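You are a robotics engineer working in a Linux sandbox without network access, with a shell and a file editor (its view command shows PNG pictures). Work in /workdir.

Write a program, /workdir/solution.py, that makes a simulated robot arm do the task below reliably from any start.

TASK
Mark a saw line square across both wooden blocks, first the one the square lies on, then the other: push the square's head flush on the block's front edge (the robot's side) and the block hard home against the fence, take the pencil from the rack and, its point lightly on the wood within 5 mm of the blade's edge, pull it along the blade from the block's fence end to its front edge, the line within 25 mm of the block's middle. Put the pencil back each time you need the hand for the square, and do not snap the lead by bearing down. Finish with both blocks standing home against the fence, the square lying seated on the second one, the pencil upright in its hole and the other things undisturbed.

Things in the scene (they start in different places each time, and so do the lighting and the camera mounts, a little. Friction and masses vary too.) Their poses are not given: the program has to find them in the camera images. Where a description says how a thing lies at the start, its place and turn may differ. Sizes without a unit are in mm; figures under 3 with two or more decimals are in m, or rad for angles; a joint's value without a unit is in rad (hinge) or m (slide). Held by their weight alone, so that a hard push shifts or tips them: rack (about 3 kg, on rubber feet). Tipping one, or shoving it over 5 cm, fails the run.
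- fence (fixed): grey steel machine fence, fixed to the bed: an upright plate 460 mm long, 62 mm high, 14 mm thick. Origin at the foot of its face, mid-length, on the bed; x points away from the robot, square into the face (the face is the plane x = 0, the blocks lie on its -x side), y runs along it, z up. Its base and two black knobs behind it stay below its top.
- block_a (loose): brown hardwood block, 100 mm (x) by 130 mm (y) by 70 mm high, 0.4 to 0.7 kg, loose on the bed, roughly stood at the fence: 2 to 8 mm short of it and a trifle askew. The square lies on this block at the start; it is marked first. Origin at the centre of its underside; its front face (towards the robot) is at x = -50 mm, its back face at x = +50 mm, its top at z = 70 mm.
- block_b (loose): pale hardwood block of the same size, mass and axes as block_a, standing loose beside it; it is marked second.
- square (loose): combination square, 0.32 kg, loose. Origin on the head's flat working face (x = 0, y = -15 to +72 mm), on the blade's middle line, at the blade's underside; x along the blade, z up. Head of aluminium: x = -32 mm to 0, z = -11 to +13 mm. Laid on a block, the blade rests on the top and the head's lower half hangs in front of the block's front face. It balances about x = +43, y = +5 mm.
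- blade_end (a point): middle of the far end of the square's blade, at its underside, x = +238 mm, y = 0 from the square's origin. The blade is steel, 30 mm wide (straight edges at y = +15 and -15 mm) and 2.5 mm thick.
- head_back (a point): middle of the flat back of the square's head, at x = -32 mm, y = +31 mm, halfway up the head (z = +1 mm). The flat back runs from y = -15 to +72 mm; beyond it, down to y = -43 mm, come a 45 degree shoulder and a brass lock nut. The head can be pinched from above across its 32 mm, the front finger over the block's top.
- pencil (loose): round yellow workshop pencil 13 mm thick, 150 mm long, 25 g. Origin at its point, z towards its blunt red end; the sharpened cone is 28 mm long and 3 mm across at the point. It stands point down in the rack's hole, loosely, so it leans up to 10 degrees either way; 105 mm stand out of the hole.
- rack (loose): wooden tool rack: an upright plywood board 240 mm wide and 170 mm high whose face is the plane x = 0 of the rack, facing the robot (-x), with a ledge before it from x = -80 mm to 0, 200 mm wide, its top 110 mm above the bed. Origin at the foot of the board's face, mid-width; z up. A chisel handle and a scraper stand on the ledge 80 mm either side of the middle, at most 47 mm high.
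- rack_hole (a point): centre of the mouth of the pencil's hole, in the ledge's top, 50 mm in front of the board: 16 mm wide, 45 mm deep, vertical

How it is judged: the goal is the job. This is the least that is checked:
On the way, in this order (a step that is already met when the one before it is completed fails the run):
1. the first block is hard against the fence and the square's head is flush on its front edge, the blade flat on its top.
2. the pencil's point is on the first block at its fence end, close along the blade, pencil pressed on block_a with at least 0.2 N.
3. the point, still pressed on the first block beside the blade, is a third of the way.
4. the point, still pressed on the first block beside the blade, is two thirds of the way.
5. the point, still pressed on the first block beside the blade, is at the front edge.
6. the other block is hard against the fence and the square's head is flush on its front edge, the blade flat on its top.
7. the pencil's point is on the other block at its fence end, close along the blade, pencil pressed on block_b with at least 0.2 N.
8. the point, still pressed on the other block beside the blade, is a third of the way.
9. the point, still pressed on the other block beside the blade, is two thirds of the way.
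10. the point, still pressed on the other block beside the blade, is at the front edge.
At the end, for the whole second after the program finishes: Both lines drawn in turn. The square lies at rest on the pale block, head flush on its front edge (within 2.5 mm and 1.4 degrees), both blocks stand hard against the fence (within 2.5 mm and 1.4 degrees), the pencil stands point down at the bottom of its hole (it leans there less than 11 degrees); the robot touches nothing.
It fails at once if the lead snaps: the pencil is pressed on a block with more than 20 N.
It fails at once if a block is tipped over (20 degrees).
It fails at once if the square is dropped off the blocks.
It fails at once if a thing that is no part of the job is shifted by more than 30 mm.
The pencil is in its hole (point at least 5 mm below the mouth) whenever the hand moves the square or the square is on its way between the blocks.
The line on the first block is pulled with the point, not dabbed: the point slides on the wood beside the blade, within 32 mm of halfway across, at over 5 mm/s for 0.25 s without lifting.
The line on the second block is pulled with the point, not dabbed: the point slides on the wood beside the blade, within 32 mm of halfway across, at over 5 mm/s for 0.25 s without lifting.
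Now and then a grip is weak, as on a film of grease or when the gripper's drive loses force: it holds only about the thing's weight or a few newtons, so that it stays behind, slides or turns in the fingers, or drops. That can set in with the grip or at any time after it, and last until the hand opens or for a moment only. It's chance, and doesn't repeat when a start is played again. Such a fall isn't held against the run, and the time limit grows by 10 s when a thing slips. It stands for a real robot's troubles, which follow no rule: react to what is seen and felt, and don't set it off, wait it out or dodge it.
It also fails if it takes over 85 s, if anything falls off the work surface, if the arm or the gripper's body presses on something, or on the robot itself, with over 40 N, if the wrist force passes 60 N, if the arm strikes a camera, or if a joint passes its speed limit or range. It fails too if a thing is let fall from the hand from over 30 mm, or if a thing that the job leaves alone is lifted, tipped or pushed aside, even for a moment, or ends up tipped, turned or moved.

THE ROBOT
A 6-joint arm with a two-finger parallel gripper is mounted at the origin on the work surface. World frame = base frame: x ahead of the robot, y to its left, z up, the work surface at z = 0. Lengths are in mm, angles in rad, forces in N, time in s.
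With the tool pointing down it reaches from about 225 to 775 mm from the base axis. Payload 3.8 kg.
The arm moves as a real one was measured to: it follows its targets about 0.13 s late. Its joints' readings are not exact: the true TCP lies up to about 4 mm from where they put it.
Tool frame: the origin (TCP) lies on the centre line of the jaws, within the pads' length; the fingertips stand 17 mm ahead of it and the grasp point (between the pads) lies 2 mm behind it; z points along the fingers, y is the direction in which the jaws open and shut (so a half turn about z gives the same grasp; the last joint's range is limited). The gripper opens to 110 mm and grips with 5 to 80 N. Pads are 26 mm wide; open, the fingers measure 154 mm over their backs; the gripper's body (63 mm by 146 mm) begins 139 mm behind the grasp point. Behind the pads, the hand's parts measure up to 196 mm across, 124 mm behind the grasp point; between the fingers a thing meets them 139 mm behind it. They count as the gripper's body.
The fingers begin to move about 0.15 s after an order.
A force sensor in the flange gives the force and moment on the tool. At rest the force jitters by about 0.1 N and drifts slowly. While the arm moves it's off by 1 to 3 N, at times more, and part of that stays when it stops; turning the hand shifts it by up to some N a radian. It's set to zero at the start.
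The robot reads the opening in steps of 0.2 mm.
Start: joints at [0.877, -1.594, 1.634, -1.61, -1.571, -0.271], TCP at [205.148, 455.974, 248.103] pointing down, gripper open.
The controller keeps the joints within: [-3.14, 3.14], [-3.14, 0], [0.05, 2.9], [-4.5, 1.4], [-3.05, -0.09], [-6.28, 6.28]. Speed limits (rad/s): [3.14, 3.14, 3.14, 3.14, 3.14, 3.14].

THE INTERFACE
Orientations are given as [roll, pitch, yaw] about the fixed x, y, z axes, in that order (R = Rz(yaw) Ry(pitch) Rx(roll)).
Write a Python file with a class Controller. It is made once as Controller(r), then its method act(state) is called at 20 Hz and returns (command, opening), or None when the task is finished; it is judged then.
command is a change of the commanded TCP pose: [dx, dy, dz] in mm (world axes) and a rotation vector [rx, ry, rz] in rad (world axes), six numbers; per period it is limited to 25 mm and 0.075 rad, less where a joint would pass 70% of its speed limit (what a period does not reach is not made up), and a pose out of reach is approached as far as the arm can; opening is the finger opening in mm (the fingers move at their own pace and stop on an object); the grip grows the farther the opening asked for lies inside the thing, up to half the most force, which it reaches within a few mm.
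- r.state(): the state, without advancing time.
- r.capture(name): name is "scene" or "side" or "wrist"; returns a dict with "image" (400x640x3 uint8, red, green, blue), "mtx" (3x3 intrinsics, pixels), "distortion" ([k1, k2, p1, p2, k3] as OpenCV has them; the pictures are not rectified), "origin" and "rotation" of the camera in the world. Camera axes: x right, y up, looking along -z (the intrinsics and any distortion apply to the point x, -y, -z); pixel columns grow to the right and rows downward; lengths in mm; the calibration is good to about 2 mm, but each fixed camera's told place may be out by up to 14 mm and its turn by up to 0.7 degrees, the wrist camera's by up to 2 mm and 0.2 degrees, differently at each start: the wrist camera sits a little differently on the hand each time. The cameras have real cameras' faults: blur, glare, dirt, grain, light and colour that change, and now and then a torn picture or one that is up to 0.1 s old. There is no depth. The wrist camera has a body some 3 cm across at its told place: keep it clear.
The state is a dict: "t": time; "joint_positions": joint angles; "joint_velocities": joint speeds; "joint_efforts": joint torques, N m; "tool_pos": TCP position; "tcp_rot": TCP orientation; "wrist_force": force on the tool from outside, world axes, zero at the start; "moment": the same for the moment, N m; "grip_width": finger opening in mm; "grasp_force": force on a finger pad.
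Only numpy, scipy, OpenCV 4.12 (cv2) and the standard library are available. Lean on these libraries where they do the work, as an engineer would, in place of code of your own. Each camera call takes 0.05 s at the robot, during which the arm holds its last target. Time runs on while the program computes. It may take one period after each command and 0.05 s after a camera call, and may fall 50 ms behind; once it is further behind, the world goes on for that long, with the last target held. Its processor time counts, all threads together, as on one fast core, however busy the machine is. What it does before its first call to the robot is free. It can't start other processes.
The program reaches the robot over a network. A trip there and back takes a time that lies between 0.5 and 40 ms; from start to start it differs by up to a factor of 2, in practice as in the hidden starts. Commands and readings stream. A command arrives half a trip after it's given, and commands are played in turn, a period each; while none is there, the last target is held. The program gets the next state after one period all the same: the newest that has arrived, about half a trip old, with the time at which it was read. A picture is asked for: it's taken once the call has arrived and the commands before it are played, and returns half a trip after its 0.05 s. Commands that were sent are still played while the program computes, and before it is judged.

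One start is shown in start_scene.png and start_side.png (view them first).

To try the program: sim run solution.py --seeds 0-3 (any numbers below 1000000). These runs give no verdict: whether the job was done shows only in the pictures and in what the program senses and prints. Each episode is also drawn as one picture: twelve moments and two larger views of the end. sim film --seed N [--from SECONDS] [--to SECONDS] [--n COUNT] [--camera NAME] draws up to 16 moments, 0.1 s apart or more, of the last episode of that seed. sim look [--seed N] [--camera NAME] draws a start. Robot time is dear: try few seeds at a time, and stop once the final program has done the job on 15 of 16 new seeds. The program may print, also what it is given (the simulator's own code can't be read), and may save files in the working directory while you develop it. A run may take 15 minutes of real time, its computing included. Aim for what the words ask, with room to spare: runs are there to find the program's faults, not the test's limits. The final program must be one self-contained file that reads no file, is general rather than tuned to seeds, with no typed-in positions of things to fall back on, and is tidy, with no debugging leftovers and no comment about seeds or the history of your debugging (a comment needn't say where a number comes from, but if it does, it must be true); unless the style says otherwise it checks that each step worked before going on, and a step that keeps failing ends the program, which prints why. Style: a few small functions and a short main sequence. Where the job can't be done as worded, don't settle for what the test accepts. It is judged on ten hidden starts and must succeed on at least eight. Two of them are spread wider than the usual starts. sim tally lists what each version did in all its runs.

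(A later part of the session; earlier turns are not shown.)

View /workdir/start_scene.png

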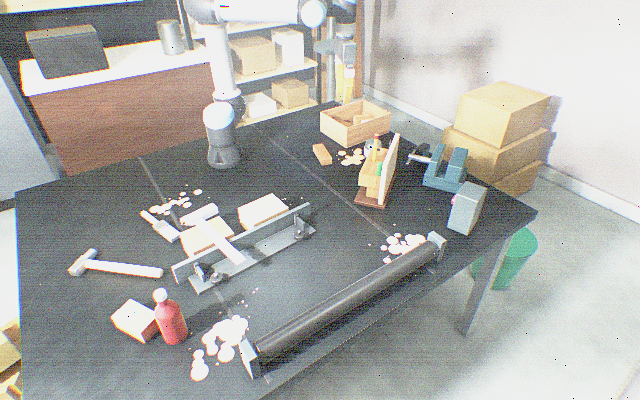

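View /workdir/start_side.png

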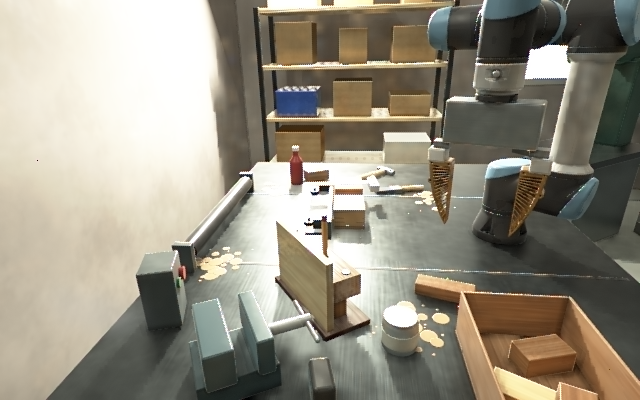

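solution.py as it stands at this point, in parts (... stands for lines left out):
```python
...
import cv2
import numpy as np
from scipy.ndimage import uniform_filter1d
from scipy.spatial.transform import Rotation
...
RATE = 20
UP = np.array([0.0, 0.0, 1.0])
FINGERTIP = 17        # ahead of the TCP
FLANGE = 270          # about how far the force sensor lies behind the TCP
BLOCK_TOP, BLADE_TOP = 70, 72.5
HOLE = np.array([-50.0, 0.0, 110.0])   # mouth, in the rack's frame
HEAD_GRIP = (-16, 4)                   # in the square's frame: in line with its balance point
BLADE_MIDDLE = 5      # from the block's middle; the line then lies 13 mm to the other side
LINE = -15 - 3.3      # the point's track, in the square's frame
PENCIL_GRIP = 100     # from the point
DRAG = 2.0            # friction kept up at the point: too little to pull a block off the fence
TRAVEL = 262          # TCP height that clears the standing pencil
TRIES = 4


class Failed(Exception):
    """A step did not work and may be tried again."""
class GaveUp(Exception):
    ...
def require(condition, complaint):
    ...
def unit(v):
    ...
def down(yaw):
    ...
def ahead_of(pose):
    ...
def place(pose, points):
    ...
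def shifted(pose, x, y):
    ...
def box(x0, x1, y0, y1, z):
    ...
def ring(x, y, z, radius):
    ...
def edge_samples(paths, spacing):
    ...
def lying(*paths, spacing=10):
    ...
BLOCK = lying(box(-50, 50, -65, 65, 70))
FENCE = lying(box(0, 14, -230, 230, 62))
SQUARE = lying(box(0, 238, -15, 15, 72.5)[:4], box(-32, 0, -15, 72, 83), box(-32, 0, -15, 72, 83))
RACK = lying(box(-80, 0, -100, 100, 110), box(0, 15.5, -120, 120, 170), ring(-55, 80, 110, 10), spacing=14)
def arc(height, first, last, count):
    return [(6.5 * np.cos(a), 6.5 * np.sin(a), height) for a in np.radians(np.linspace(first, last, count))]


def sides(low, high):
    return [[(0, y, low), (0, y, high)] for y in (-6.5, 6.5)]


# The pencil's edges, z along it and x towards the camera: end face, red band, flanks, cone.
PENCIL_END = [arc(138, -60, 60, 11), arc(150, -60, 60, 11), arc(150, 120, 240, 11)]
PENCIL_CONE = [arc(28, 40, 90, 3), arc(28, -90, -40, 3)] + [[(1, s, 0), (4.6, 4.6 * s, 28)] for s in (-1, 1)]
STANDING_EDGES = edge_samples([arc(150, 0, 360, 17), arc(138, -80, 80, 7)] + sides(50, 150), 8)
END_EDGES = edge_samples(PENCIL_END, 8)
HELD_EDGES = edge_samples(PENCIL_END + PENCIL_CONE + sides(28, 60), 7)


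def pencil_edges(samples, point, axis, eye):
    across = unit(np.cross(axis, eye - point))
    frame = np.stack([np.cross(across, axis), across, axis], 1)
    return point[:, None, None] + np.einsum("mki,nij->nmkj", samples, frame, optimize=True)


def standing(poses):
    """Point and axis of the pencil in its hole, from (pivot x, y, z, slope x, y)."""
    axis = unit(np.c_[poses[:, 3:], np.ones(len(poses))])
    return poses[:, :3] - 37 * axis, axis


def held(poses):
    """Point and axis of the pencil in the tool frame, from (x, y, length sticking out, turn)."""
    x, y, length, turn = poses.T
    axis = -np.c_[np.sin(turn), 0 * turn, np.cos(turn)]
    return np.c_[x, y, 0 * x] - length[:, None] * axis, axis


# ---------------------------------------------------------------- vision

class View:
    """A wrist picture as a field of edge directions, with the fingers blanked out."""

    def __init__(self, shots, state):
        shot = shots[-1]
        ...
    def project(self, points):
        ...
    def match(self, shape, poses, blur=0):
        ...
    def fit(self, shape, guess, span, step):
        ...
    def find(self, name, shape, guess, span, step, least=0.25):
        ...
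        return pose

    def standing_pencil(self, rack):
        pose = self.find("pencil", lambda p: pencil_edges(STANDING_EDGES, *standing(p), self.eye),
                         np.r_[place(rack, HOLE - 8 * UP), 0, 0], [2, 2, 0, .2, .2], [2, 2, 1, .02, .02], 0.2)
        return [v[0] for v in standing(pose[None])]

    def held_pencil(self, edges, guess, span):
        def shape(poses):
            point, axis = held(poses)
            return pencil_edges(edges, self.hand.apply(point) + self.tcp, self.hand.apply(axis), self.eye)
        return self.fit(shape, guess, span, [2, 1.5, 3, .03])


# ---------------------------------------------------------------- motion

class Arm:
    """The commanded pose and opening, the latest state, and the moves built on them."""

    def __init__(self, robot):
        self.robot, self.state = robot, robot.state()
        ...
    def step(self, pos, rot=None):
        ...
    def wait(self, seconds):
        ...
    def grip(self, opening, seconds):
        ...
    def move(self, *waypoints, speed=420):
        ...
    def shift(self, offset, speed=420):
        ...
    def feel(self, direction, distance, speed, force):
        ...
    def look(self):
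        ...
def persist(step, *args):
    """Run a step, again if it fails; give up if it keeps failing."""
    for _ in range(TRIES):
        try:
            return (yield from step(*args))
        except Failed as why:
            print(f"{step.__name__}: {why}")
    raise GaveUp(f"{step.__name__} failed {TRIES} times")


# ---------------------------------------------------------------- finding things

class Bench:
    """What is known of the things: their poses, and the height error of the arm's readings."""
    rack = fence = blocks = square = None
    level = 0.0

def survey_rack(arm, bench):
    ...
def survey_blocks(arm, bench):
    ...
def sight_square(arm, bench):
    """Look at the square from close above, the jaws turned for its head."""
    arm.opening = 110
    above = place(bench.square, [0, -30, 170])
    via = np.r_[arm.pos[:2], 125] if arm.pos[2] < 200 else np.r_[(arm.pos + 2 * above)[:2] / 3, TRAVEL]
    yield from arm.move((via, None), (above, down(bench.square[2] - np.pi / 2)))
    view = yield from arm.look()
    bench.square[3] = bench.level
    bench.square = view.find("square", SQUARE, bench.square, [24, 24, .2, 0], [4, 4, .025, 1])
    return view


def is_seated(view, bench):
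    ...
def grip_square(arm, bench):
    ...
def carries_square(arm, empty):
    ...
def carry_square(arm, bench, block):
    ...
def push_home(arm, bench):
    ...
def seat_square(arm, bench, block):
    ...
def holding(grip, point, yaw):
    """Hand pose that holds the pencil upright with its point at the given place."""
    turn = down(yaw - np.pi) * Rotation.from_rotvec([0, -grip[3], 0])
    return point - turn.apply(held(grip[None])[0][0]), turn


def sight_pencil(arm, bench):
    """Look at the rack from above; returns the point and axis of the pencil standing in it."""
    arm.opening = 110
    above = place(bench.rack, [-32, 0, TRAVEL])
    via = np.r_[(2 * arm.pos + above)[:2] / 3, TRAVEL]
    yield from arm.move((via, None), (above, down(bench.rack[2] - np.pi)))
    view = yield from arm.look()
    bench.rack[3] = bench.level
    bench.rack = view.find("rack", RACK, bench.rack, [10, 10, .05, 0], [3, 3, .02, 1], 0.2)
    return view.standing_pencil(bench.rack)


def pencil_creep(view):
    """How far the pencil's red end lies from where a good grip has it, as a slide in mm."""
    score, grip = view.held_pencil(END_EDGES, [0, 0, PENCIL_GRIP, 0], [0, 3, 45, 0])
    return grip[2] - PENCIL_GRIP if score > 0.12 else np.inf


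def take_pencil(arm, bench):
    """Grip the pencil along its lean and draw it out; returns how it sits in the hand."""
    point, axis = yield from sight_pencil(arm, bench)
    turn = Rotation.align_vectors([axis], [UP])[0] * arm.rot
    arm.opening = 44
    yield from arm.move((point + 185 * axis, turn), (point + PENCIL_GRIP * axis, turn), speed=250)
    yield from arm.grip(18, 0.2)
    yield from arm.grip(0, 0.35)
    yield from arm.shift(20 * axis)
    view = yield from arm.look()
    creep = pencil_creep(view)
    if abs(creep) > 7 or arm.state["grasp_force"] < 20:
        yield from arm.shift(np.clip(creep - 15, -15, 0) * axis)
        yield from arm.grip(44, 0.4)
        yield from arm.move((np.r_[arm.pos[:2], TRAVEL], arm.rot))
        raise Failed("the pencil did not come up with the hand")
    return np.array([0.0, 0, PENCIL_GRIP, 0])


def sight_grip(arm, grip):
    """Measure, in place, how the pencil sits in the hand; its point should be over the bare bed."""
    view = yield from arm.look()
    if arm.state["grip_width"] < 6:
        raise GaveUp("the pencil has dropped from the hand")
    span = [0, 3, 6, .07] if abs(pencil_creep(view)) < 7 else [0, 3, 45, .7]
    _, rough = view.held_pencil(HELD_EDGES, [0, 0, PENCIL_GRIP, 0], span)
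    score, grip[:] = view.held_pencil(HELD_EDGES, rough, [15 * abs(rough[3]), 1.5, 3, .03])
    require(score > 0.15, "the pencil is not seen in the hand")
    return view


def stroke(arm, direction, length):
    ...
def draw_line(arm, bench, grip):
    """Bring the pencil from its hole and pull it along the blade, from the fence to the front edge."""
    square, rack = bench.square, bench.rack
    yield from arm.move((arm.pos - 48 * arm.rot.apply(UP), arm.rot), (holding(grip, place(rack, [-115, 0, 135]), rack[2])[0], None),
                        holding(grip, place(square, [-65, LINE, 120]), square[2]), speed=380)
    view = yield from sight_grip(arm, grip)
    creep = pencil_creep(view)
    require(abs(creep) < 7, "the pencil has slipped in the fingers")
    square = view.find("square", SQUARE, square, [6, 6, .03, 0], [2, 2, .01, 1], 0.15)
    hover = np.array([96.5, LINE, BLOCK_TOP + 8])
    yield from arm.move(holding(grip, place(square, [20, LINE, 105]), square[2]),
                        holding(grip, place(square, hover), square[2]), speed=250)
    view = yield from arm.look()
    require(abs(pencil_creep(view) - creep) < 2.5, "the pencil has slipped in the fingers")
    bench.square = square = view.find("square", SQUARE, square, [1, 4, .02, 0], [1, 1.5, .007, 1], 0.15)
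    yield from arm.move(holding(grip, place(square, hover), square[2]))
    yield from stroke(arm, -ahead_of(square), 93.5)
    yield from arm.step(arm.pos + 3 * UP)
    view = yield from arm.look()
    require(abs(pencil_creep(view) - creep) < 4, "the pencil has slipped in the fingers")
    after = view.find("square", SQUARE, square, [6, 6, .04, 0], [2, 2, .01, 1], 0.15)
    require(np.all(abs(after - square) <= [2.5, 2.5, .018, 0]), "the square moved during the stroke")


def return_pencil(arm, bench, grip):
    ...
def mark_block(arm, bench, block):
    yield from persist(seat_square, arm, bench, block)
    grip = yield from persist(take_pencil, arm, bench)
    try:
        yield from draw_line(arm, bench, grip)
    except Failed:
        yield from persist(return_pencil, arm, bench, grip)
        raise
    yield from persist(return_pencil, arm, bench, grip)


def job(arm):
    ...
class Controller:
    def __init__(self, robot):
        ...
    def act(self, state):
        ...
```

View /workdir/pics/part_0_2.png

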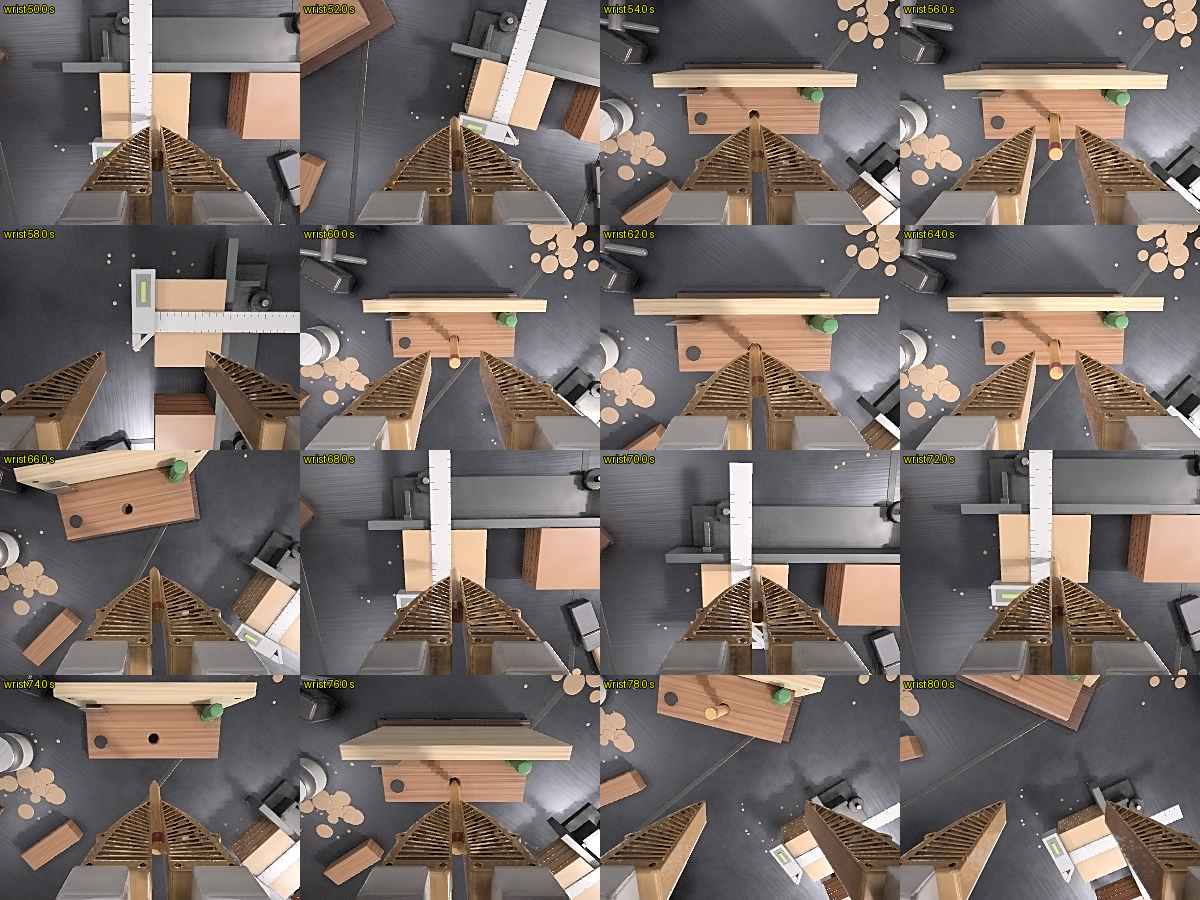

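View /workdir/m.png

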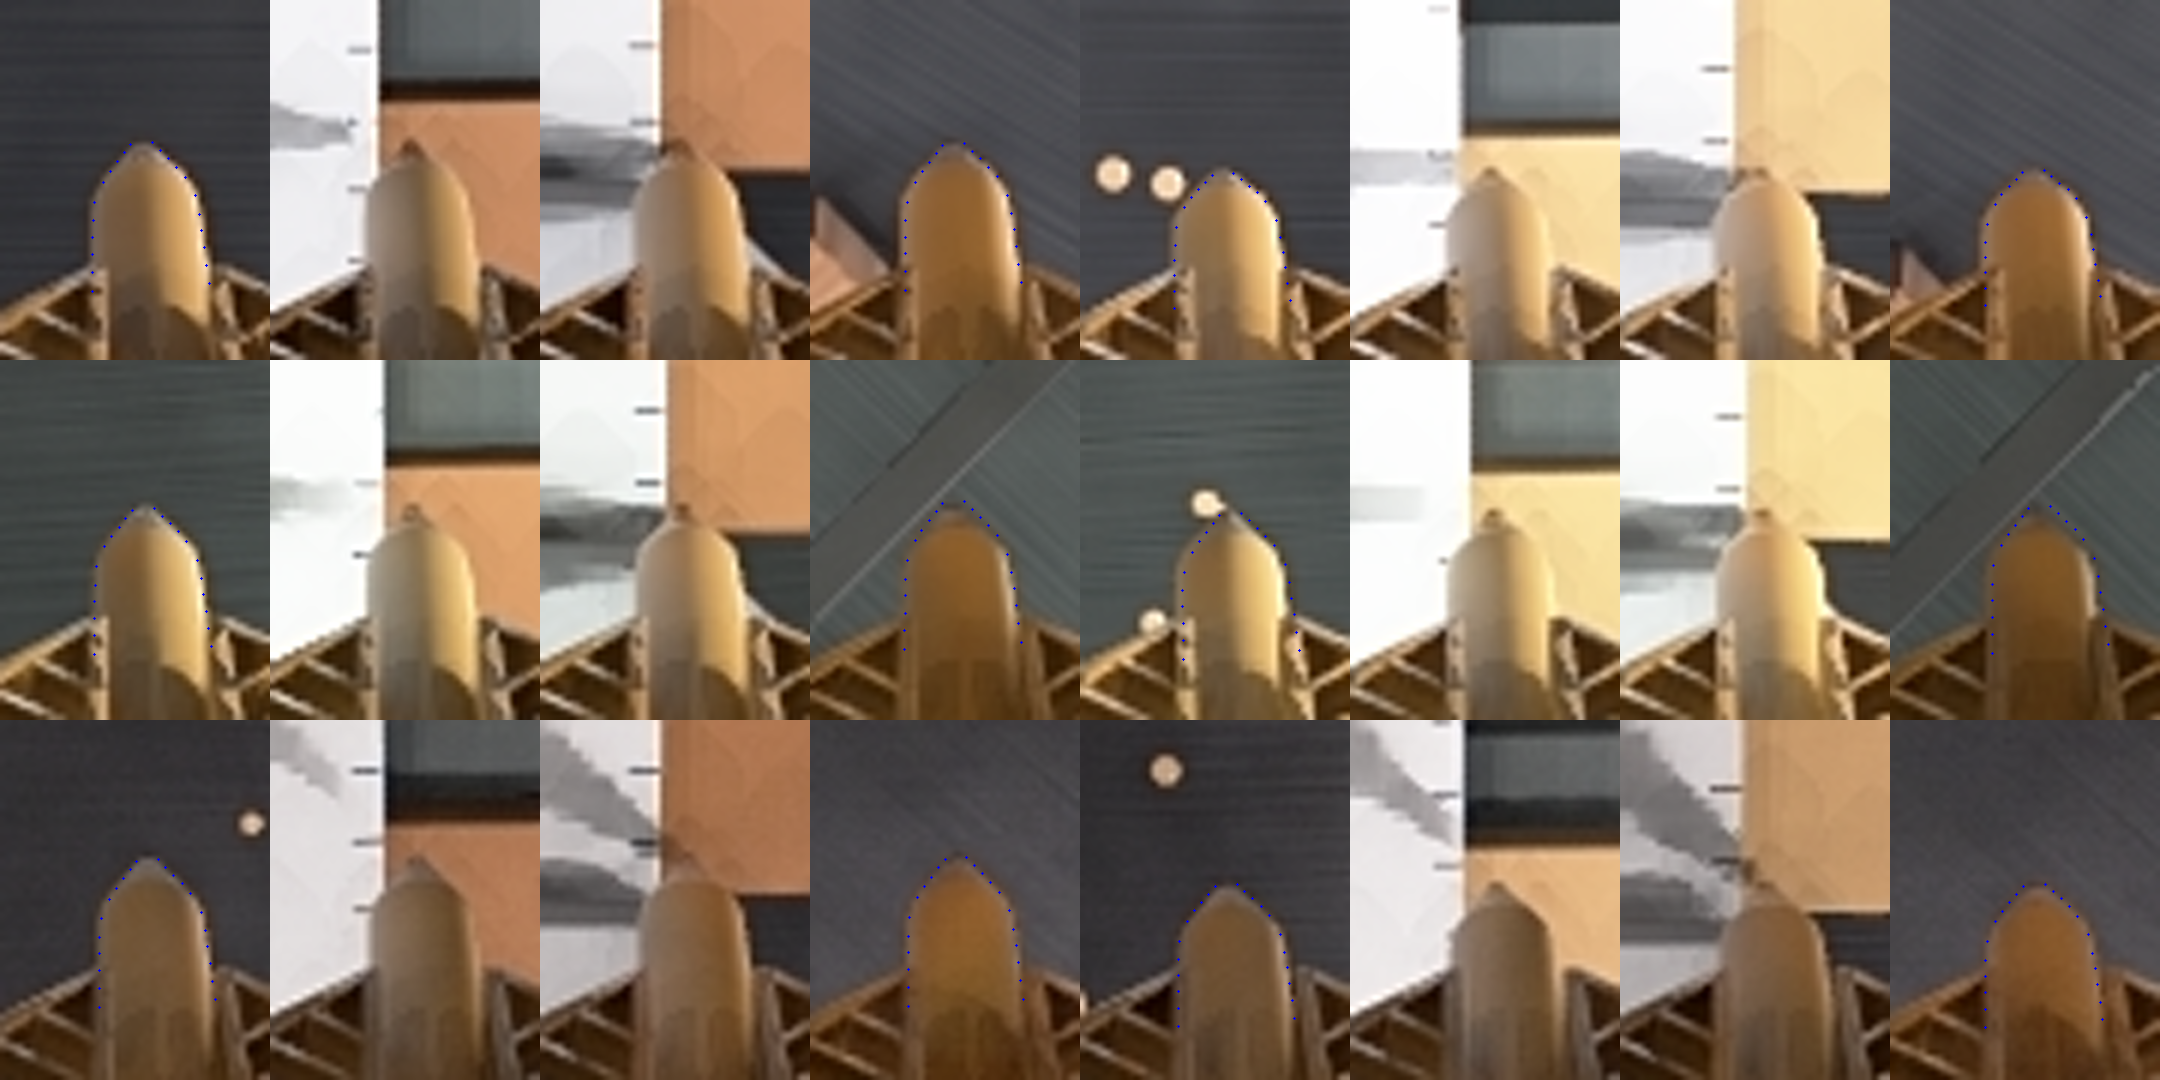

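```bash
cd /workdir; cat > ed.py <<'E'
class Ed:
    def __init__(s): s.s=open('solution.py').read()
    def rep(s,a,b):
        assert a in s.s,a
        s.s=s.s.replace(a,b)
    def between(s,a,b,new):
        i=s.s.index(a); j=s.s.index(b,i); s.s=s.s[:i]+new+s.s[j:]
    def save(s): open('solution.py','w').write(s.s)
E
python3 - <<'E'
from ed import Ed
e=Ed()
e.rep("END_EDGES = edge_samples(PENCIL_END, 8)\nHELD_EDGES = edge_samples(PENCIL_END + PENCIL_CONE + sides(28, 60), 7)","HELD_EDGES = edge_samples(PENCIL_END + PENCIL_CONE + sides(28, 64), 5)")
e.rep("[arc(138, -60, 60, 11), arc(150, -60, 60, 11), arc(150, 120, 240, 11)]","[arc(137, -60, 60, 5), arc(150, -60, 60, 5), arc(150, 120, 240, 5)]")
e.between("    def held_pencil(","# ---------------------------------------------------------------- motion",'''    def redness(self, points):
        rgb = cv2.remap(self.image, self.project(points), None, cv2.INTER_LINEAR).astype(float)
        return rgb @ [1, -2, 1] / (rgb.sum(-1) + 60)

    def pencil_creep(self):
        """How far the held pencil's red band seems slid from its proper place; inf if there is none."""
        slides = np.arange(-60, 60, 0.5)
        strip = [(-6.5, y, PENCIL_GRIP - BAND + s) for s in slides for y in (-2, 0, 2)]
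        red = self.redness((self.hand.apply(strip) + self.tcp).reshape(-1, 3, 3)).mean(1)
        contrast = np.convolve(red, np.repeat([-1, 1, -1], [12, 25, 12]) / 25, "valid")
        self.c = contrast.max()
        return slides[contrast.argmax() + 24] if contrast.max() > 0.04 else np.inf

    def held_shape(self, poses):
        point, axis = held(poses)
        return pencil_edges(HELD_EDGES, self.hand.apply(point) + self.tcp, self.hand.apply(axis), self.eye)

    def held_pencil(self, turns):
        """The pencil's pose in the hand: of the turns that put its band where it is seen, the best."""
        eye = self.hand.inv().apply(self.eye - self.tcp)
        slope = (eye[0] + 6.5) / (eye[2] - (PENCIL_GRIP - BAND + self.pencil_creep()))
        behind = (slope * eye[2] - eye[0] - 6.5 * np.cos(turns) + 6.5 * slope * -np.sin(turns)) / (np.sin(turns) - slope * np.cos(turns))
        poses = np.array([(0, y, BAND - b, t) for b, t in zip(behind, turns) for y in (-2, -1, 0, 1, 2)])
        rough = poses[self.match(self.held_shape, poses, 1).argmax()]
        return self.find("pencil", self.held_shape, rough, [15 * abs(rough[3]), 1.5, 2, .02], [2, 1, 2, .02], 0.15)


''')
e.rep("DRAG = 2.0 ","BAND = 143.5          # middle of the pencil's red band, from the point\nDRAG = 2.2 ")
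e.rep("-15 - 3.3 ","-15 - 3.5 ")
e.save()
E
cat > t4.py <<'E'
from solution import *
import pickle,glob
np.set_printoptions(precision=3,suppress=True)
for f in sorted(glob.glob('d/e*.pkl'))+sorted(glob.glob('d/r_*')):
    L=pickle.load(open(f,'rb'))
    if 'd/e' in f: V=[(w,View([L[0][i][1]]*3,L[0][i][2])) for i,w in zip((11,12,13,14,15,16),'take x sight_grip draw_line x draw_line'.split())]
    else: V=[(v['who'],View(v['shots'],v['state'])) for v in L['views'] if v['state']['grip_width']<15]
    print(f)
    for w,v in V:
        c=v.pencil_creep(); o=[]
        for T in (np.arange(-.07,.071,.01),np.arange(-.7,.15,.01)):
            try: g=v.held_pencil(T); o+=[g,round(float(v.match(v.held_shape,g[None])[0]),2)]
            except Failed: o+=['-']
        print('  ',w[:5],c,round(v.c,2),*o)
E
python3 t4.py
```

```text
d/e1799221335338277508.pkl
   take 0.5 0.12 [-0.9    0.025 92.438  0.06 ] 0.34 [-0.9    0.025 92.438  0.06 ] 0.34
   x 0.0 0.1 [  0.      0.272 101.34    0.001] 0.33 [  0.      0.272 101.34    0.001] 0.33
   sight 0.0 0.11 [ -0.297   0.269 101.334  -0.012] 0.53 [ -0.297   0.269 101.334  -0.012] 0.53
   draw_ -0.5 0.1 [ 0.     0.139 99.573  0.006] 0.23 [-0.114  0.333 82.906  0.138] 0.4
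   x 0.5 0.1 [ -0.148   0.007 100.624  -0.022] 0.28 [ 0.76  -1.224 82.238  0.16 ] 0.34
   draw_ 0.0 0.1 [ -0.15    0.008 101.05   -0.024] 0.29 [ 0.207  0.293 81.547  0.122] 0.4
d/e1799221335974609484.pkl
   take 0.0 0.08 [ 0.599  1.13  96.646  0.049] 0.24 [-0.588  0.867 89.148  0.1  ] 0.27
   x -0.5 0.08 [ 0.032  2.505 97.755  0.038] 0.23 [ -0.917   0.227 107.527  -0.127] 0.27
   sight -0.5 0.07 [ 0.3    2.03  99.149  0.017] 0.36 [ 0.3    2.03  99.149  0.017] 0.36
   draw_ -1.5 0.07 [ 0.298  1.905 98.109  0.031] 0.31 [ 0.298  1.905 98.109  0.031] 0.31
   x -0.5 0.06 [ 0.21   1.845 97.524  0.033] 0.31 [  0.252   0.343 108.409  -0.097] 0.27
   draw_ -1.0 0.07 [-0.15   1.918 98.35   0.016] 0.32 [ -0.838   0.713 122.538  -0.44 ] 0.32
d/r_49413b_33538.pkl
   take_ -0.5 0.1 [ -0.271   0.3   101.194  -0.017] 0.38 [ -0.271   0.3   101.194  -0.017] 0.38
   sight 0.0 0.17 [ -0.161   0.126 104.305  -0.03 ] 0.55 [ -0.161   0.126 104.305  -0.03 ] 0.55
   draw_ 0.0 0.18 [ -0.187   0.241 103.883  -0.029] 0.42 [ -0.187   0.241 103.883  -0.029] 0.42
   draw_ 0.0 0.18 [ -0.15   -0.613 102.652  -0.013] 0.37 [ -0.15   -0.613 102.652  -0.013] 0.37
   sight 0.0 0.15 [  0.39    0.404 104.786  -0.035] 0.43 [  0.39    0.404 104.786  -0.035] 0.43
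   take_ -1.0 0.1 [ 0.15   0.449 99.431  0.007] 0.43 [ 0.15   0.449 99.431  0.007] 0.43
   sight -0.5 0.15 [ 0.     0.286 99.936 -0.002] 0.5 [-0.     0.286 99.936 -0.002] 0.5
   draw_ -0.5 0.17 [  0.      0.196 101.08    0.003] 0.48 [ -0.      0.196 101.08    0.003] 0.48
   draw_ -0.5 0.15 [  0.15    0.128 100.477   0.014] 0.39 [  0.15    0.128 100.477   0.014] 0.39
   sight -0.5 0.13 [ 0.     0.391 99.873 -0.   ] 0.44 [ 0.     0.391 99.873 -0.   ] 0.44
d/r_54504f_697881.pkl
d/r_54504f_982480.pkl
   take_ 0.0 0.15 [ -0.3     0.465 102.52   -0.016] 0.41 [ -0.3     0.465 102.52   -0.016] 0.41
   sight -0.5 0.11 [ -0.45    0.804 102.502  -0.03 ] 0.56 [ -0.45    0.804 102.502  -0.03 ] 0.56
   draw_ -0.5 0.1 [ -0.45    0.592 102.207  -0.027] 0.44 [ -0.45    0.592 102.207  -0.027] 0.44
   draw_ -0.5 0.1 [ -0.15    0.642 100.758  -0.001] 0.32 [ -0.15    0.642 100.758  -0.001] 0.32
   sight 0.0 0.18 [ -0.3     0.588 103.154  -0.025] 0.58 [ -0.3     0.588 103.154  -0.025] 0.58
   take_ 3.5 0.14 [ -0.3    -0.564 101.038   0.038] 0.28 [ -0.3    -0.564 101.038   0.038] 0.28
   sight 3.0 0.11 [  0.118  -0.378 103.231   0.01 ] 0.43 [  0.118  -0.378 103.231   0.01 ] 0.43
   draw_ 3.0 0.12 [  0.15    1.568 103.003   0.012] 0.37 [  0.15    1.568 103.003   0.012] 0.37
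   draw_ 3.0 0.09 [ -0.15    1.043 102.53    0.016] 0.29 [ -0.15    1.043 102.53    0.016] 0.29
   sight 3.5 0.16 [ -0.15    0.793 103.345   0.014] 0.44 [ -0.15    0.793 103.345   0.014] 0.44
d/r_636259_314299.pkl
   take_ -0.5 0.14 [  0.     -1.238 100.826   0.003] 0.34 [  0.     -1.238 100.826   0.003] 0.34
   sight -0.5 0.12 [  0.295   0.842 103.537  -0.025] 0.48 [  0.295   0.842 103.537  -0.025] 0.48
   draw_ -0.5 0.12 [  0.3     0.399 103.125  -0.022] 0.43 [  0.3     0.399 103.125  -0.022] 0.43
   draw_ -0.5 0.12 [  0.3     0.746 103.358  -0.025] 0.41 [  0.3     0.746 103.358  -0.025] 0.41
   sight -0.5 0.17 [ -0.283  -0.36  101.665  -0.012] 0.4 [ -0.283  -0.36  101.665  -0.012] 0.4
   take_ -0.5 0.13 [  0.     -0.477 101.5     0.001] 0.4 [  0.     -0.477 101.5     0.001] 0.4
   sight -0.5 0.14 [ -0.3    -0.42  101.773  -0.015] 0.42 [ -0.3    -0.42  101.773  -0.015] 0.42
   draw_ -0.5 0.14 [  0.3     1.463 103.284  -0.013] 0.39 [  0.3     1.463 103.284  -0.013] 0.39
   draw_ -1.0 0.13 [  0.15   -0.507 101.494  -0.001] 0.38 [  0.15   -0.507 101.494  -0.001] 0.38
   sight -0.5 0.19 [ -0.146  -0.426 101.427  -0.007] 0.36 [ -0.146  -0.426 101.427  -0.007] 0.36
d/r_72716c_683336.pkl
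   take_ 0.5 0.07 [ -0.036   0.153 103.538  -0.018] 0.44 [ -0.036   0.153 103.538  -0.018] 0.44
   sight inf 0.03 - [  1.57   -2.295 266.313  -0.69 ] 0.24
   draw_ inf 0.02 - [  2.879  -1.388 264.435  -0.69 ] 0.27
   draw_ inf 0.04 - [   2.1      2.935 -399.995    0.126] 0.19
   sight 0.5 0.08 [ -0.3     0.184 103.105  -0.017] 0.48 [ -0.3     0.184 103.105  -0.017] 0.48
/workdir/solution.py:213: RuntimeWarning: divide by zero encountered in divide
  behind = (slope * eye[2] - eye[0] - 6.5 * np.cos(turns) + 6.5 * slope * -np.sin(turns)) / (np.sin(turns) - slope * np.cos(turns))
/workdir/solution.py:129: RuntimeWarning: invalid value encountered in multiply
  return np.c_[x, y, 0 * x] - length[:, None] * axis, axis
```

```bash
cd /workdir; cat > t5.py <<'E'
from solution import *
import pickle,glob
np.set_printoptions(precision=2,suppress=True,linewidth=220)
I=[]
for k in ('72716c_683336','636259_314299','54504f_982480'):
    L=pickle.load(open(f'd/r_{k}.pkl','rb'))
    V=[View(v['shots'],v['state']) for v in L['views'] if v['state']['grip_width']<15]
    for v in V[-4:][:2]:
        im=cv2.resize(v.image[190:320,305:360],None,fx=7,fy=7,interpolation=cv2.INTER_CUBIC)
        m=cv2.resize((np.abs(v.fields[0]).sum(2)==0)[190:320,305:360].astype(np.uint8),None,fx=7,fy=7,interpolation=0)
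        cv2.drawContours(im,cv2.findContours(m,0,1)[0],-1,(0,255,0),1)
        I.append(im)
        print(v.image[255:305:4,332:337].mean(1).T.round())
cv2.imwrite('m.png',np.hstack(I)[...,::-1])
E
python3 t5.py
```

View /workdir/m.png

```text
[[90. 86. 83. 86. 83. 75. 72. 58. 49. 49. 46. 43. 43.]
 [70. 67. 65. 66. 64. 59. 58. 45. 43. 43. 42. 40. 40.]
 [54. 52. 51. 52. 55. 57. 56. 43. 40. 40. 40. 39. 39.]]
[[73. 71. 69. 70. 58. 59. 56. 51. 47. 47. 45. 42. 42.]
 [62. 61. 59. 60. 50. 51. 49. 44. 42. 42. 41. 40. 40.]
 [53. 52. 51. 52. 48. 51. 49. 43. 40. 40. 40. 39. 39.]]
[[109. 100.  95.  88. 113.  64.  67.  53.  65.  56.  51.  49.  46.]
 [ 82.  74.  70.  64.  91.  36.  42.  23.  44.  37.  34.  32.  29.]
 [ 44.  39.  37.  33.  71.  24.  30.  12.  14.   9.   8.   9.   9.]]
[[83. 77. 73. 68. 72. 51. 50. 46. 67. 56. 47. 43. 37.]
 [61. 56. 53. 49. 55. 28. 28. 20. 45. 37. 30. 27. 21.]
 [34. 31. 31. 27. 44. 25. 25. 12. 16.  9.  6.  7.  4.]]
[[94. 90. 86. 88. 68. 64. 65. 51. 50. 47. 43. 43. 45.]
 [66. 63. 59. 61. 37. 34. 33. 30. 31. 28. 25. 25. 27.]
 [37. 35. 33. 40. 29. 26. 22. 10.  9.  8.  7.  8.  9.]]
[[83. 82. 80. 83. 62. 60. 65. 47. 51. 50. 47. 46. 48.]
 [60. 59. 57. 61. 36. 34. 36. 28. 34. 33. 30. 30. 32.]
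 [38. 36. 34. 44. 33. 31. 28. 11. 14. 14. 13. 13. 15.]]
```

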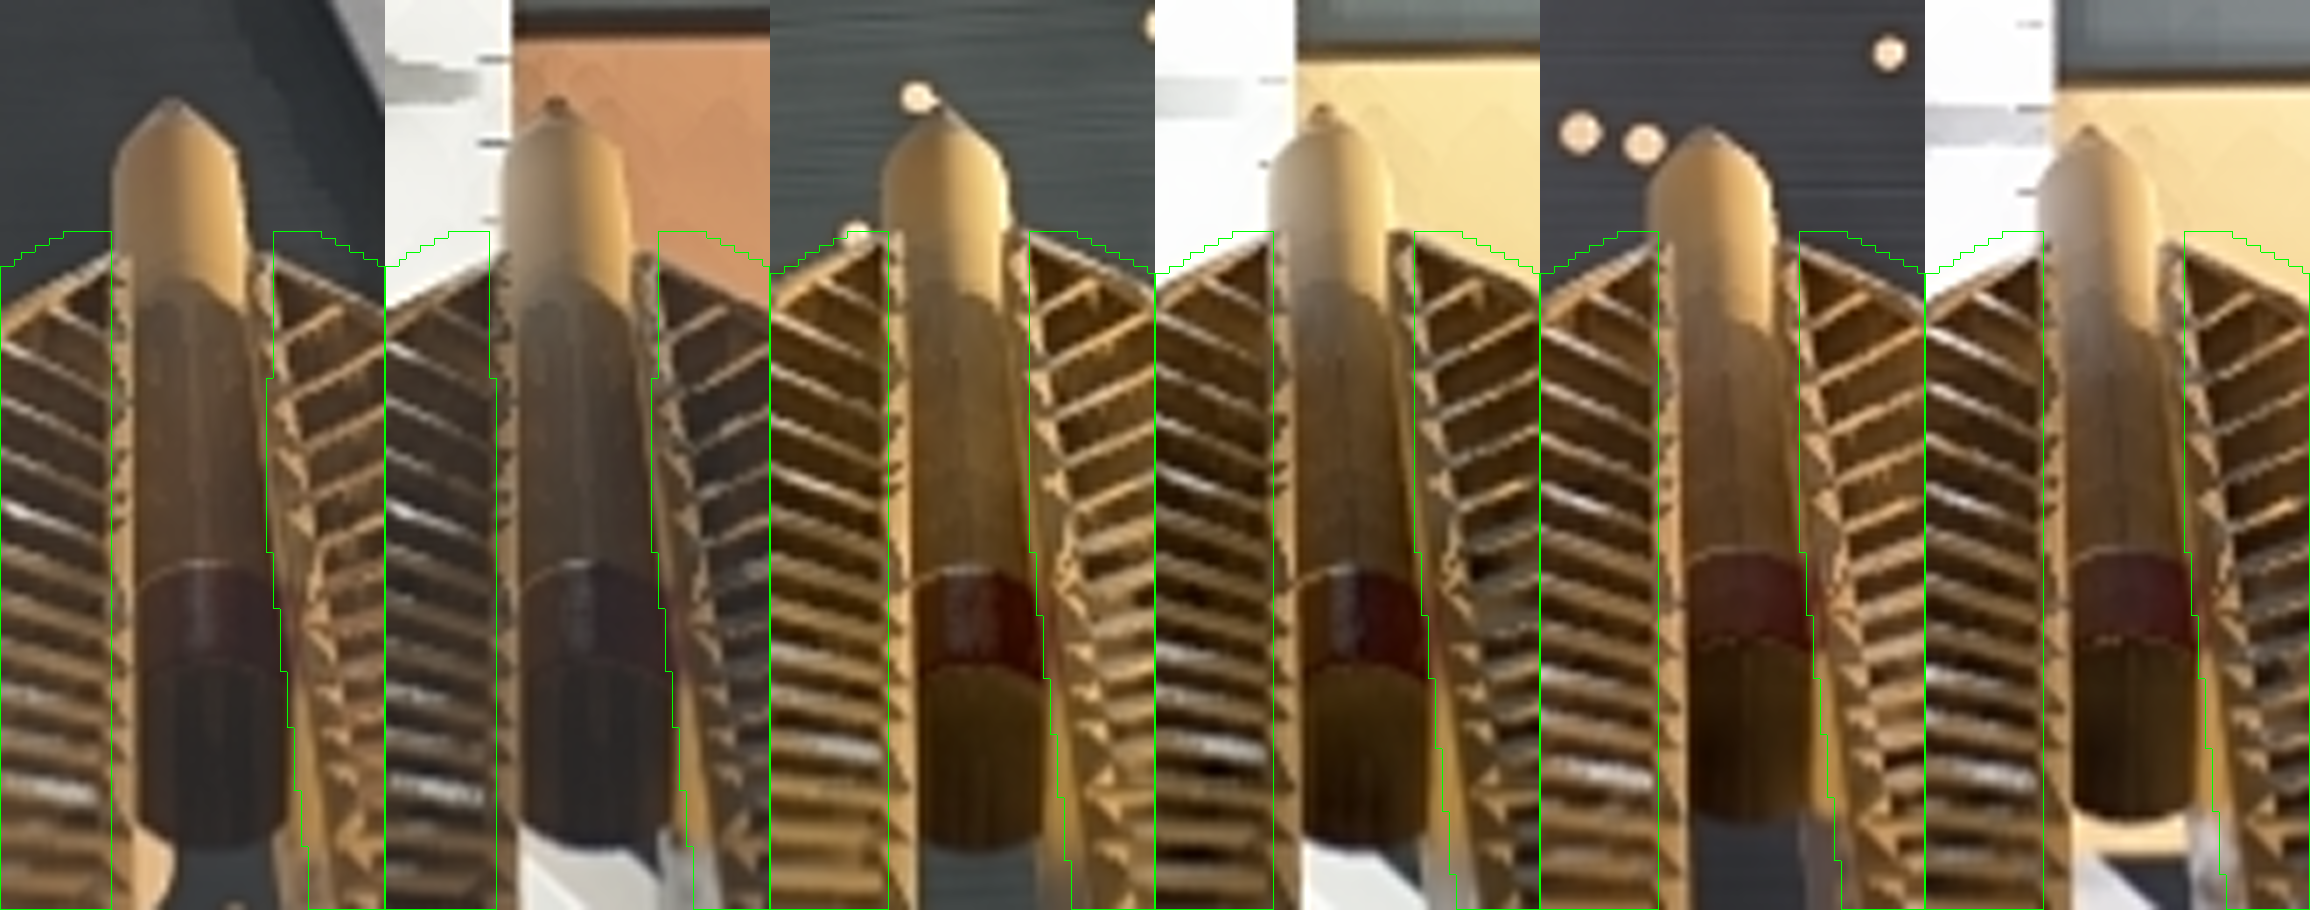

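```bash
cd /workdir; python3 - <<'E'
from ed import Ed
e=Ed()
e.between("# The pencil's edges","def pencil_edges",'''# The pencil's edges, z along it and x towards the camera.
STANDING_EDGES = edge_samples([arc(150, 0, 360, 17), arc(137, -80, 80, 7)] + sides(50, 150), 8)
POINT_EDGES = edge_samples([arc(28, 40, 90, 4), arc(28, -90, -40, 4)] + sides(28, 48)
                           + [[(0.7, 0.7 * s, 0), (4.6, 4.6 * s, 28)] for s in (-1, 1)], 5)


''')
e.between("    def redness(","# ---------------------------------------------------------------- motion",'''    def redness(self, points):
        rgb = cv2.remap(self.image, self.project(points), None, cv2.INTER_LINEAR).astype(float)
        return rgb @ [1, -2, 1] / (rgb.sum(-1) + 30)

    def pencil_creep(self):
        """How far the held pencil's red band seems to have slid from its proper place."""
        slides = np.arange(-60, 60, 0.5)
        strip = [(-6.5, y, PENCIL_GRIP - BAND + s) for s in slides for y in range(-4, 5)]
        red = self.redness((self.hand.apply(strip) + self.tcp).reshape(len(slides), -1, 3)).mean(1)
        contrast = np.convolve(red, np.repeat([-1, 1, -1], [12, 24, 12]) / 24, "valid")
        self.c = contrast
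        return slides[contrast.argmax() + 24]

    def held_shape(self, poses):
        point, axis = held(poses)
        return pencil_edges(POINT_EDGES, self.hand.apply(point) + self.tcp, self.hand.apply(axis), self.eye)

    def held_pencil(self, turns):
        """The pencil's pose in the hand: of the turns that put its band where it is seen, the best."""
        x, _, z = self.hand.inv().apply(self.eye - self.tcp)
        slope = (x + 6.5) / (z - (PENCIL_GRIP - BAND + self.pencil_creep()))
        behind = (slope * z - x - 6.5) / (np.sin(turns) - slope * np.cos(turns))
        poses = np.array([(y, BAND - b, t) for b, t in zip(behind, turns) for y in range(-3, 4)])
        rough = poses[self.match(self.held_shape, poses).argmax()]
        return self.find("pencil's point", self.held_shape, rough, [1.5, 0, .01], [1.5, 1, .01])


''')
e.between("def held(","# ---------------------------------------------------------------- vision",'''def held(poses):
    """Point and axis of the pencil in the tool frame, from (y, length sticking out, turn)."""
    y, length, turn = poses.T
    axis = -np.c_[np.sin(turn), 0 * turn, np.cos(turn)]
    return np.outer(y, [0, 1, 0]) - length[:, None] * axis, axis


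''')
e.save()
E
sed -i 's/round(v.c,2)/round(v.c.max(),2),round(np.delete(v.c,np.arange(max(0,v.c.argmax()-16),v.c.argmax()+16)).max(),2)/' t4.py; python3 t4.py
```

```text
d/e1799221335338277508.pkl
   take 0.0 0.11 0.01 [-0.563 98.054  0.021] 0.36 [-0.563 98.054  0.021] 0.36
   x -0.5 0.1 0.02 [  0.591 100.413  -0.013] 0.39 [ -1.652 110.309  -0.157] 0.41
   sight 0.0 0.1 0.01 [  0.156 101.77   -0.021] 0.72 [  0.156 101.77   -0.021] 0.72
   draw_ -0.5 0.1 0.02 - [ 0.51  81.998  0.133] 0.45
   x 0.0 0.1 0.01 [ -0.085 101.77   -0.021] 0.29 [ -0.085 101.77   -0.021] 0.29
   draw_ -0.5 0.1 0.02 [ -0.304 102.118  -0.028] 0.34 [ 0.428 82.065  0.124] 0.45
d/e1799221335974609484.pkl
   take 0.5 0.08 0.01 [ 1.344 95.288  0.049] 0.26 [ 0.871 90.004  0.093] 0.27
   x -0.5 0.07 0.01 - [  0.178 108.77   -0.133] 0.36
   sight 0.0 0.07 0.01 [ 2.281 98.055  0.017] 0.44 [ 2.281 98.055  0.017] 0.44
   draw_ -1.5 0.06 0.02 [ 1.891 95.424  0.024] 0.39 [ 1.891 95.424  0.024] 0.39
   x 0.0 0.06 0.02 [ 2.066 97.007  0.031] 0.33 [ 2.066 97.007  0.031] 0.33
   draw_ -0.5 0.07 0.01 [ 2.435 98.543  0.015] 0.38 [  0.567 120.458  -0.5  ] 0.36
d/r_49413b_33538.pkl
   take_ -1.0 0.12 0.02 [ -0.079 100.8    -0.025] 0.44 [ -0.079 100.8    -0.025] 0.44
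   sight 0.0 0.19 0.02 [ -0.007 103.387  -0.036] 0.68 [ -0.007 103.387  -0.036] 0.68
   draw_ 0.0 0.2 0.02 [  0.65  103.387  -0.037] 0.45 [  0.65  103.387  -0.037] 0.45
   draw_ 0.0 0.2 0.02 [ -0.482 101.77   -0.019] 0.41 [ -0.482 101.77   -0.019] 0.41
   sight -0.5 0.18 0.02 [ -0.13  102.916  -0.033] 0.48 [ -0.13  102.916  -0.033] 0.48
   take_ -2.0 0.12 0.02 [ 0.076 98.     0.004] 0.49 [ 0.076 98.     0.004] 0.49
   sight -1.0 0.16 0.02 [ 0.    99.921 -0.005] 0.63 [ 0.    99.921 -0.005] 0.63
   draw_ -0.5 0.18 0.01 [ 0.092 99.5   -0.003] 0.59 [ 0.092 99.5   -0.003] 0.59
   draw_ -1.0 0.16 0.02 [-0.184 98.035  0.007] 0.45 [-0.184 98.035  0.007] 0.45
   sight -1.0 0.15 0.02 [ 0.079 99.    -0.004] 0.49 [ 0.079 99.    -0.004] 0.49
d/r_54504f_697881.pkl
d/r_54504f_982480.pkl
   take_ -0.5 0.16 0.02 [ -1.5   101.285  -0.03 ] 0.29 [ -1.5   101.285  -0.03 ] 0.29
   sight -1.0 0.12 0.01 [  0.817 102.445  -0.035] 0.72 [  0.817 102.445  -0.035] 0.72
   draw_ -1.0 0.11 0.03 [  0.499 102.445  -0.037] 0.48 [  0.499 102.445  -0.037] 0.48
   draw_ -1.0 0.11 0.02 [  0.311 102.445  -0.03 ] 0.29 [  0.311 102.445  -0.03 ] 0.29
   sight 0.0 0.18 0.02 [  0.666 102.597  -0.031] 0.65 [  0.666 102.597  -0.031] 0.65
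   take_ 3.5 0.15 0.02 [ -2.713 101.67    0.016] 0.38 [ -2.713 101.67    0.016] 0.38
   sight 3.0 0.11 0.01 [  0.485 102.099   0.008] 0.63 [  0.485 102.099   0.008] 0.63
   draw_ 3.0 0.12 0.01 [  1.092 102.099   0.007] 0.41 [  1.092 102.099   0.007] 0.41
   draw_ 3.0 0.09 0.01 [  0.941 102.099   0.011] 0.37 [  0.941 102.099   0.011] 0.37
   sight 3.5 0.16 0.02 [  0.729 102.608   0.009] 0.62 [  0.729 102.608   0.009] 0.62
d/r_636259_314299.pkl
   take_ -0.5 0.16 0.01 [ -3.176 102.118  -0.024] 0.44 [ -3.176 102.118  -0.024] 0.44
   sight -1.0 0.13 0.01 [  0.747 101.641  -0.029] 0.66 [  0.747 101.641  -0.029] 0.66
   draw_ -0.5 0.13 0.02 [  0.399 101.286  -0.03 ] 0.44 [  0.399 101.286  -0.03 ] 0.44
   draw_ -0.5 0.13 0.01 [  0.699 102.119  -0.029] 0.44 [  0.699 102.119  -0.029] 0.44
   sight -0.5 0.19 0.01 [  0.125 101.286  -0.02 ] 0.47 [  0.125 101.286  -0.02 ] 0.47
   take_ -1.0 0.15 0.0 [-0.195 99.921 -0.009] 0.46 [-0.195 99.921 -0.009] 0.46
   sight -0.5 0.14 0.01 [  0.063 101.285  -0.023] 0.56 [  0.063 101.285  -0.023] 0.56
   draw_ -0.5 0.14 0.02 [  0.363 101.286  -0.024] 0.43 [  0.363 101.286  -0.024] 0.43
   draw_ -1.0 0.13 0.02 [-0.37  99.921 -0.006] 0.42 [-0.37  99.921 -0.006] 0.42
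   sight 0.0 0.2 0.01 [  0.005 101.77   -0.017] 0.43 [  0.005 101.77   -0.017] 0.43
d/r_72716c_683336.pkl
   take_ 0.0 0.07 0.01 [  0.044 101.77   -0.026] 0.61 [  0.044 101.77   -0.026] 0.61
   sight 0.0 0.04 0.0 [  0.106 102.596  -0.029] 0.74 [  0.106 102.596  -0.029] 0.74
   draw_ -0.5 0.03 0.01 [ -0.208 102.119  -0.029] 0.44 [ -0.208 102.119  -0.029] 0.44
   draw_ -1.0 0.04 0.0 [  0.582 101.641  -0.038] 0.42 [  0.582 101.641  -0.038] 0.42
   sight 0.5 0.08 0.0 [  0.113 102.255  -0.024] 0.61 [  0.113 102.255  -0.024] 0.61
```

```bash
cd /workdir; python3 - <<'E'
from ed import Ed
e=Ed()
e.rep("        self.c = contrast\n","")
e.rep("[0, -grip[3], 0]","[0, -grip[2], 0]")
e.between("def pencil_creep(view)","def take_pencil(","")
e.rep("creep = pencil_creep(view)\n    if abs","creep = view.pencil_creep()\n    if abs")
e.rep("np.array([0.0, 0, PENCIL_GRIP, 0])","np.array([0.0, PENCIL_GRIP, 0])")
e.between("    span = [0, 3, 6, .07]","    return view\n\n\ndef stroke",'''    slipped = abs(view.pencil_creep()) > 7
    grip[:] = view.held_pencil(np.arange(-.7, .1, .01) if slipped else np.arange(-.07, .07, .01))
''')
e.rep("pencil_creep(view)","view.pencil_creep()")
e.rep("- creep) < 2.5","- creep) < 3")
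e.rep('''    rack = fence = blocks = square = None
''','''    rack = fence = blocks = square = None
    seated_on = None
''')
e.rep('''    require(np.all(abs(after - square) <= [2.5, 2.5, .018, 0]), "the square moved during the stroke")
''','''    if np.any(abs(after - square) > [2.5, 2.5, .018, 0]):
        bench.seated_on = None
        raise Failed("the square moved during the stroke")
''')
e.rep('''    yield from persist(seat_square, arm, bench, block)
    grip''','''    if bench.seated_on is not block:
        yield from persist(seat_square, arm, bench, block)
        bench.seated_on = block
    grip''')
e.save()
E
cat solution.py dev_tail.py > dev.py; sim run dev.py --seeds 6-13 | grep -v drawn,
```

```text
seed 6: ran (58.2 s, 1.09 s of it while the program computed)
  peaks (forces smoothed over 0.04 s; joint_speed as a share of its limit): {'wrist_N': 27.44, 'joint_speed': 0.61}
  printed:
    [56.8] Both lines are drawn.
    [56.8] log 787670_293178
seed 7: ran (57.27 s, 1.17 s of it while the program computed)
  peaks (forces smoothed over 0.04 s; joint_speed as a share of its limit): {'wrist_N': 26.56, 'joint_speed': 0.57}
  printed:
    [55.8] Both lines are drawn.
    [55.8] log 5e676e_777992
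seed 8: ran (58.58 s, 1.16 s of it while the program computed)
  peaks (forces smoothed over 0.04 s; joint_speed as a share of its limit): {'wrist_N': 25.67, 'joint_speed': 0.53}
  printed:
    [57.2] Both lines are drawn.
    [57.2] log 68665f_959378
seed 9: ran (57.73 s, 1.14 s of it while the program computed)
  peaks (forces smoothed over 0.04 s; joint_speed as a share of its limit): {'wrist_N': 28.69, 'joint_speed': 0.57}
  printed:
    [56.3] Both lines are drawn.
    [56.3] log 555553_260432
seed 10: ran (58.54 s, 1.15 s of it while the program computed)
  peaks (forces smoothed over 0.04 s; joint_speed as a share of its limit): {'wrist_N': 24.63, 'joint_speed': 0.57}
  printed:
    [57.1] Both lines are drawn.
    [57.1] log 5d5853_762186
seed 11: ran (56.48 s, 1.07 s of it while the program computed)
  peaks (forces smoothed over 0.04 s; joint_speed as a share of its limit): {'wrist_N': 25.32, 'joint_speed': 0.56}
  printed:
    [55.1] Both lines are drawn.
    [55.1] log 5b5953_23979
seed 12: ran (67.57 s, 1.12 s of it while the program computed)
  peaks (forces smoothed over 0.04 s; joint_speed as a share of its limit): {'wrist_N': 24.9, 'joint_speed': 0.52}
  printed:
    [16.5] take_pencil: the pencil did not come up with the hand
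    [46.6] take_pencil: the pencil did not come up with the hand
    [66.1] Both lines are drawn.
    [66.1] log 5c5b54_609694
seed 13: ran (56.15 s, 1.1 s of it while the program computed)
  peaks (forces smoothed over 0.04 s; joint_speed as a share of its limit): {'wrist_N': 26.11, 'joint_speed': 0.65}
  printed:
    [54.7] Both lines are drawn.
    [54.7] log 57534f_108903
8 run
```

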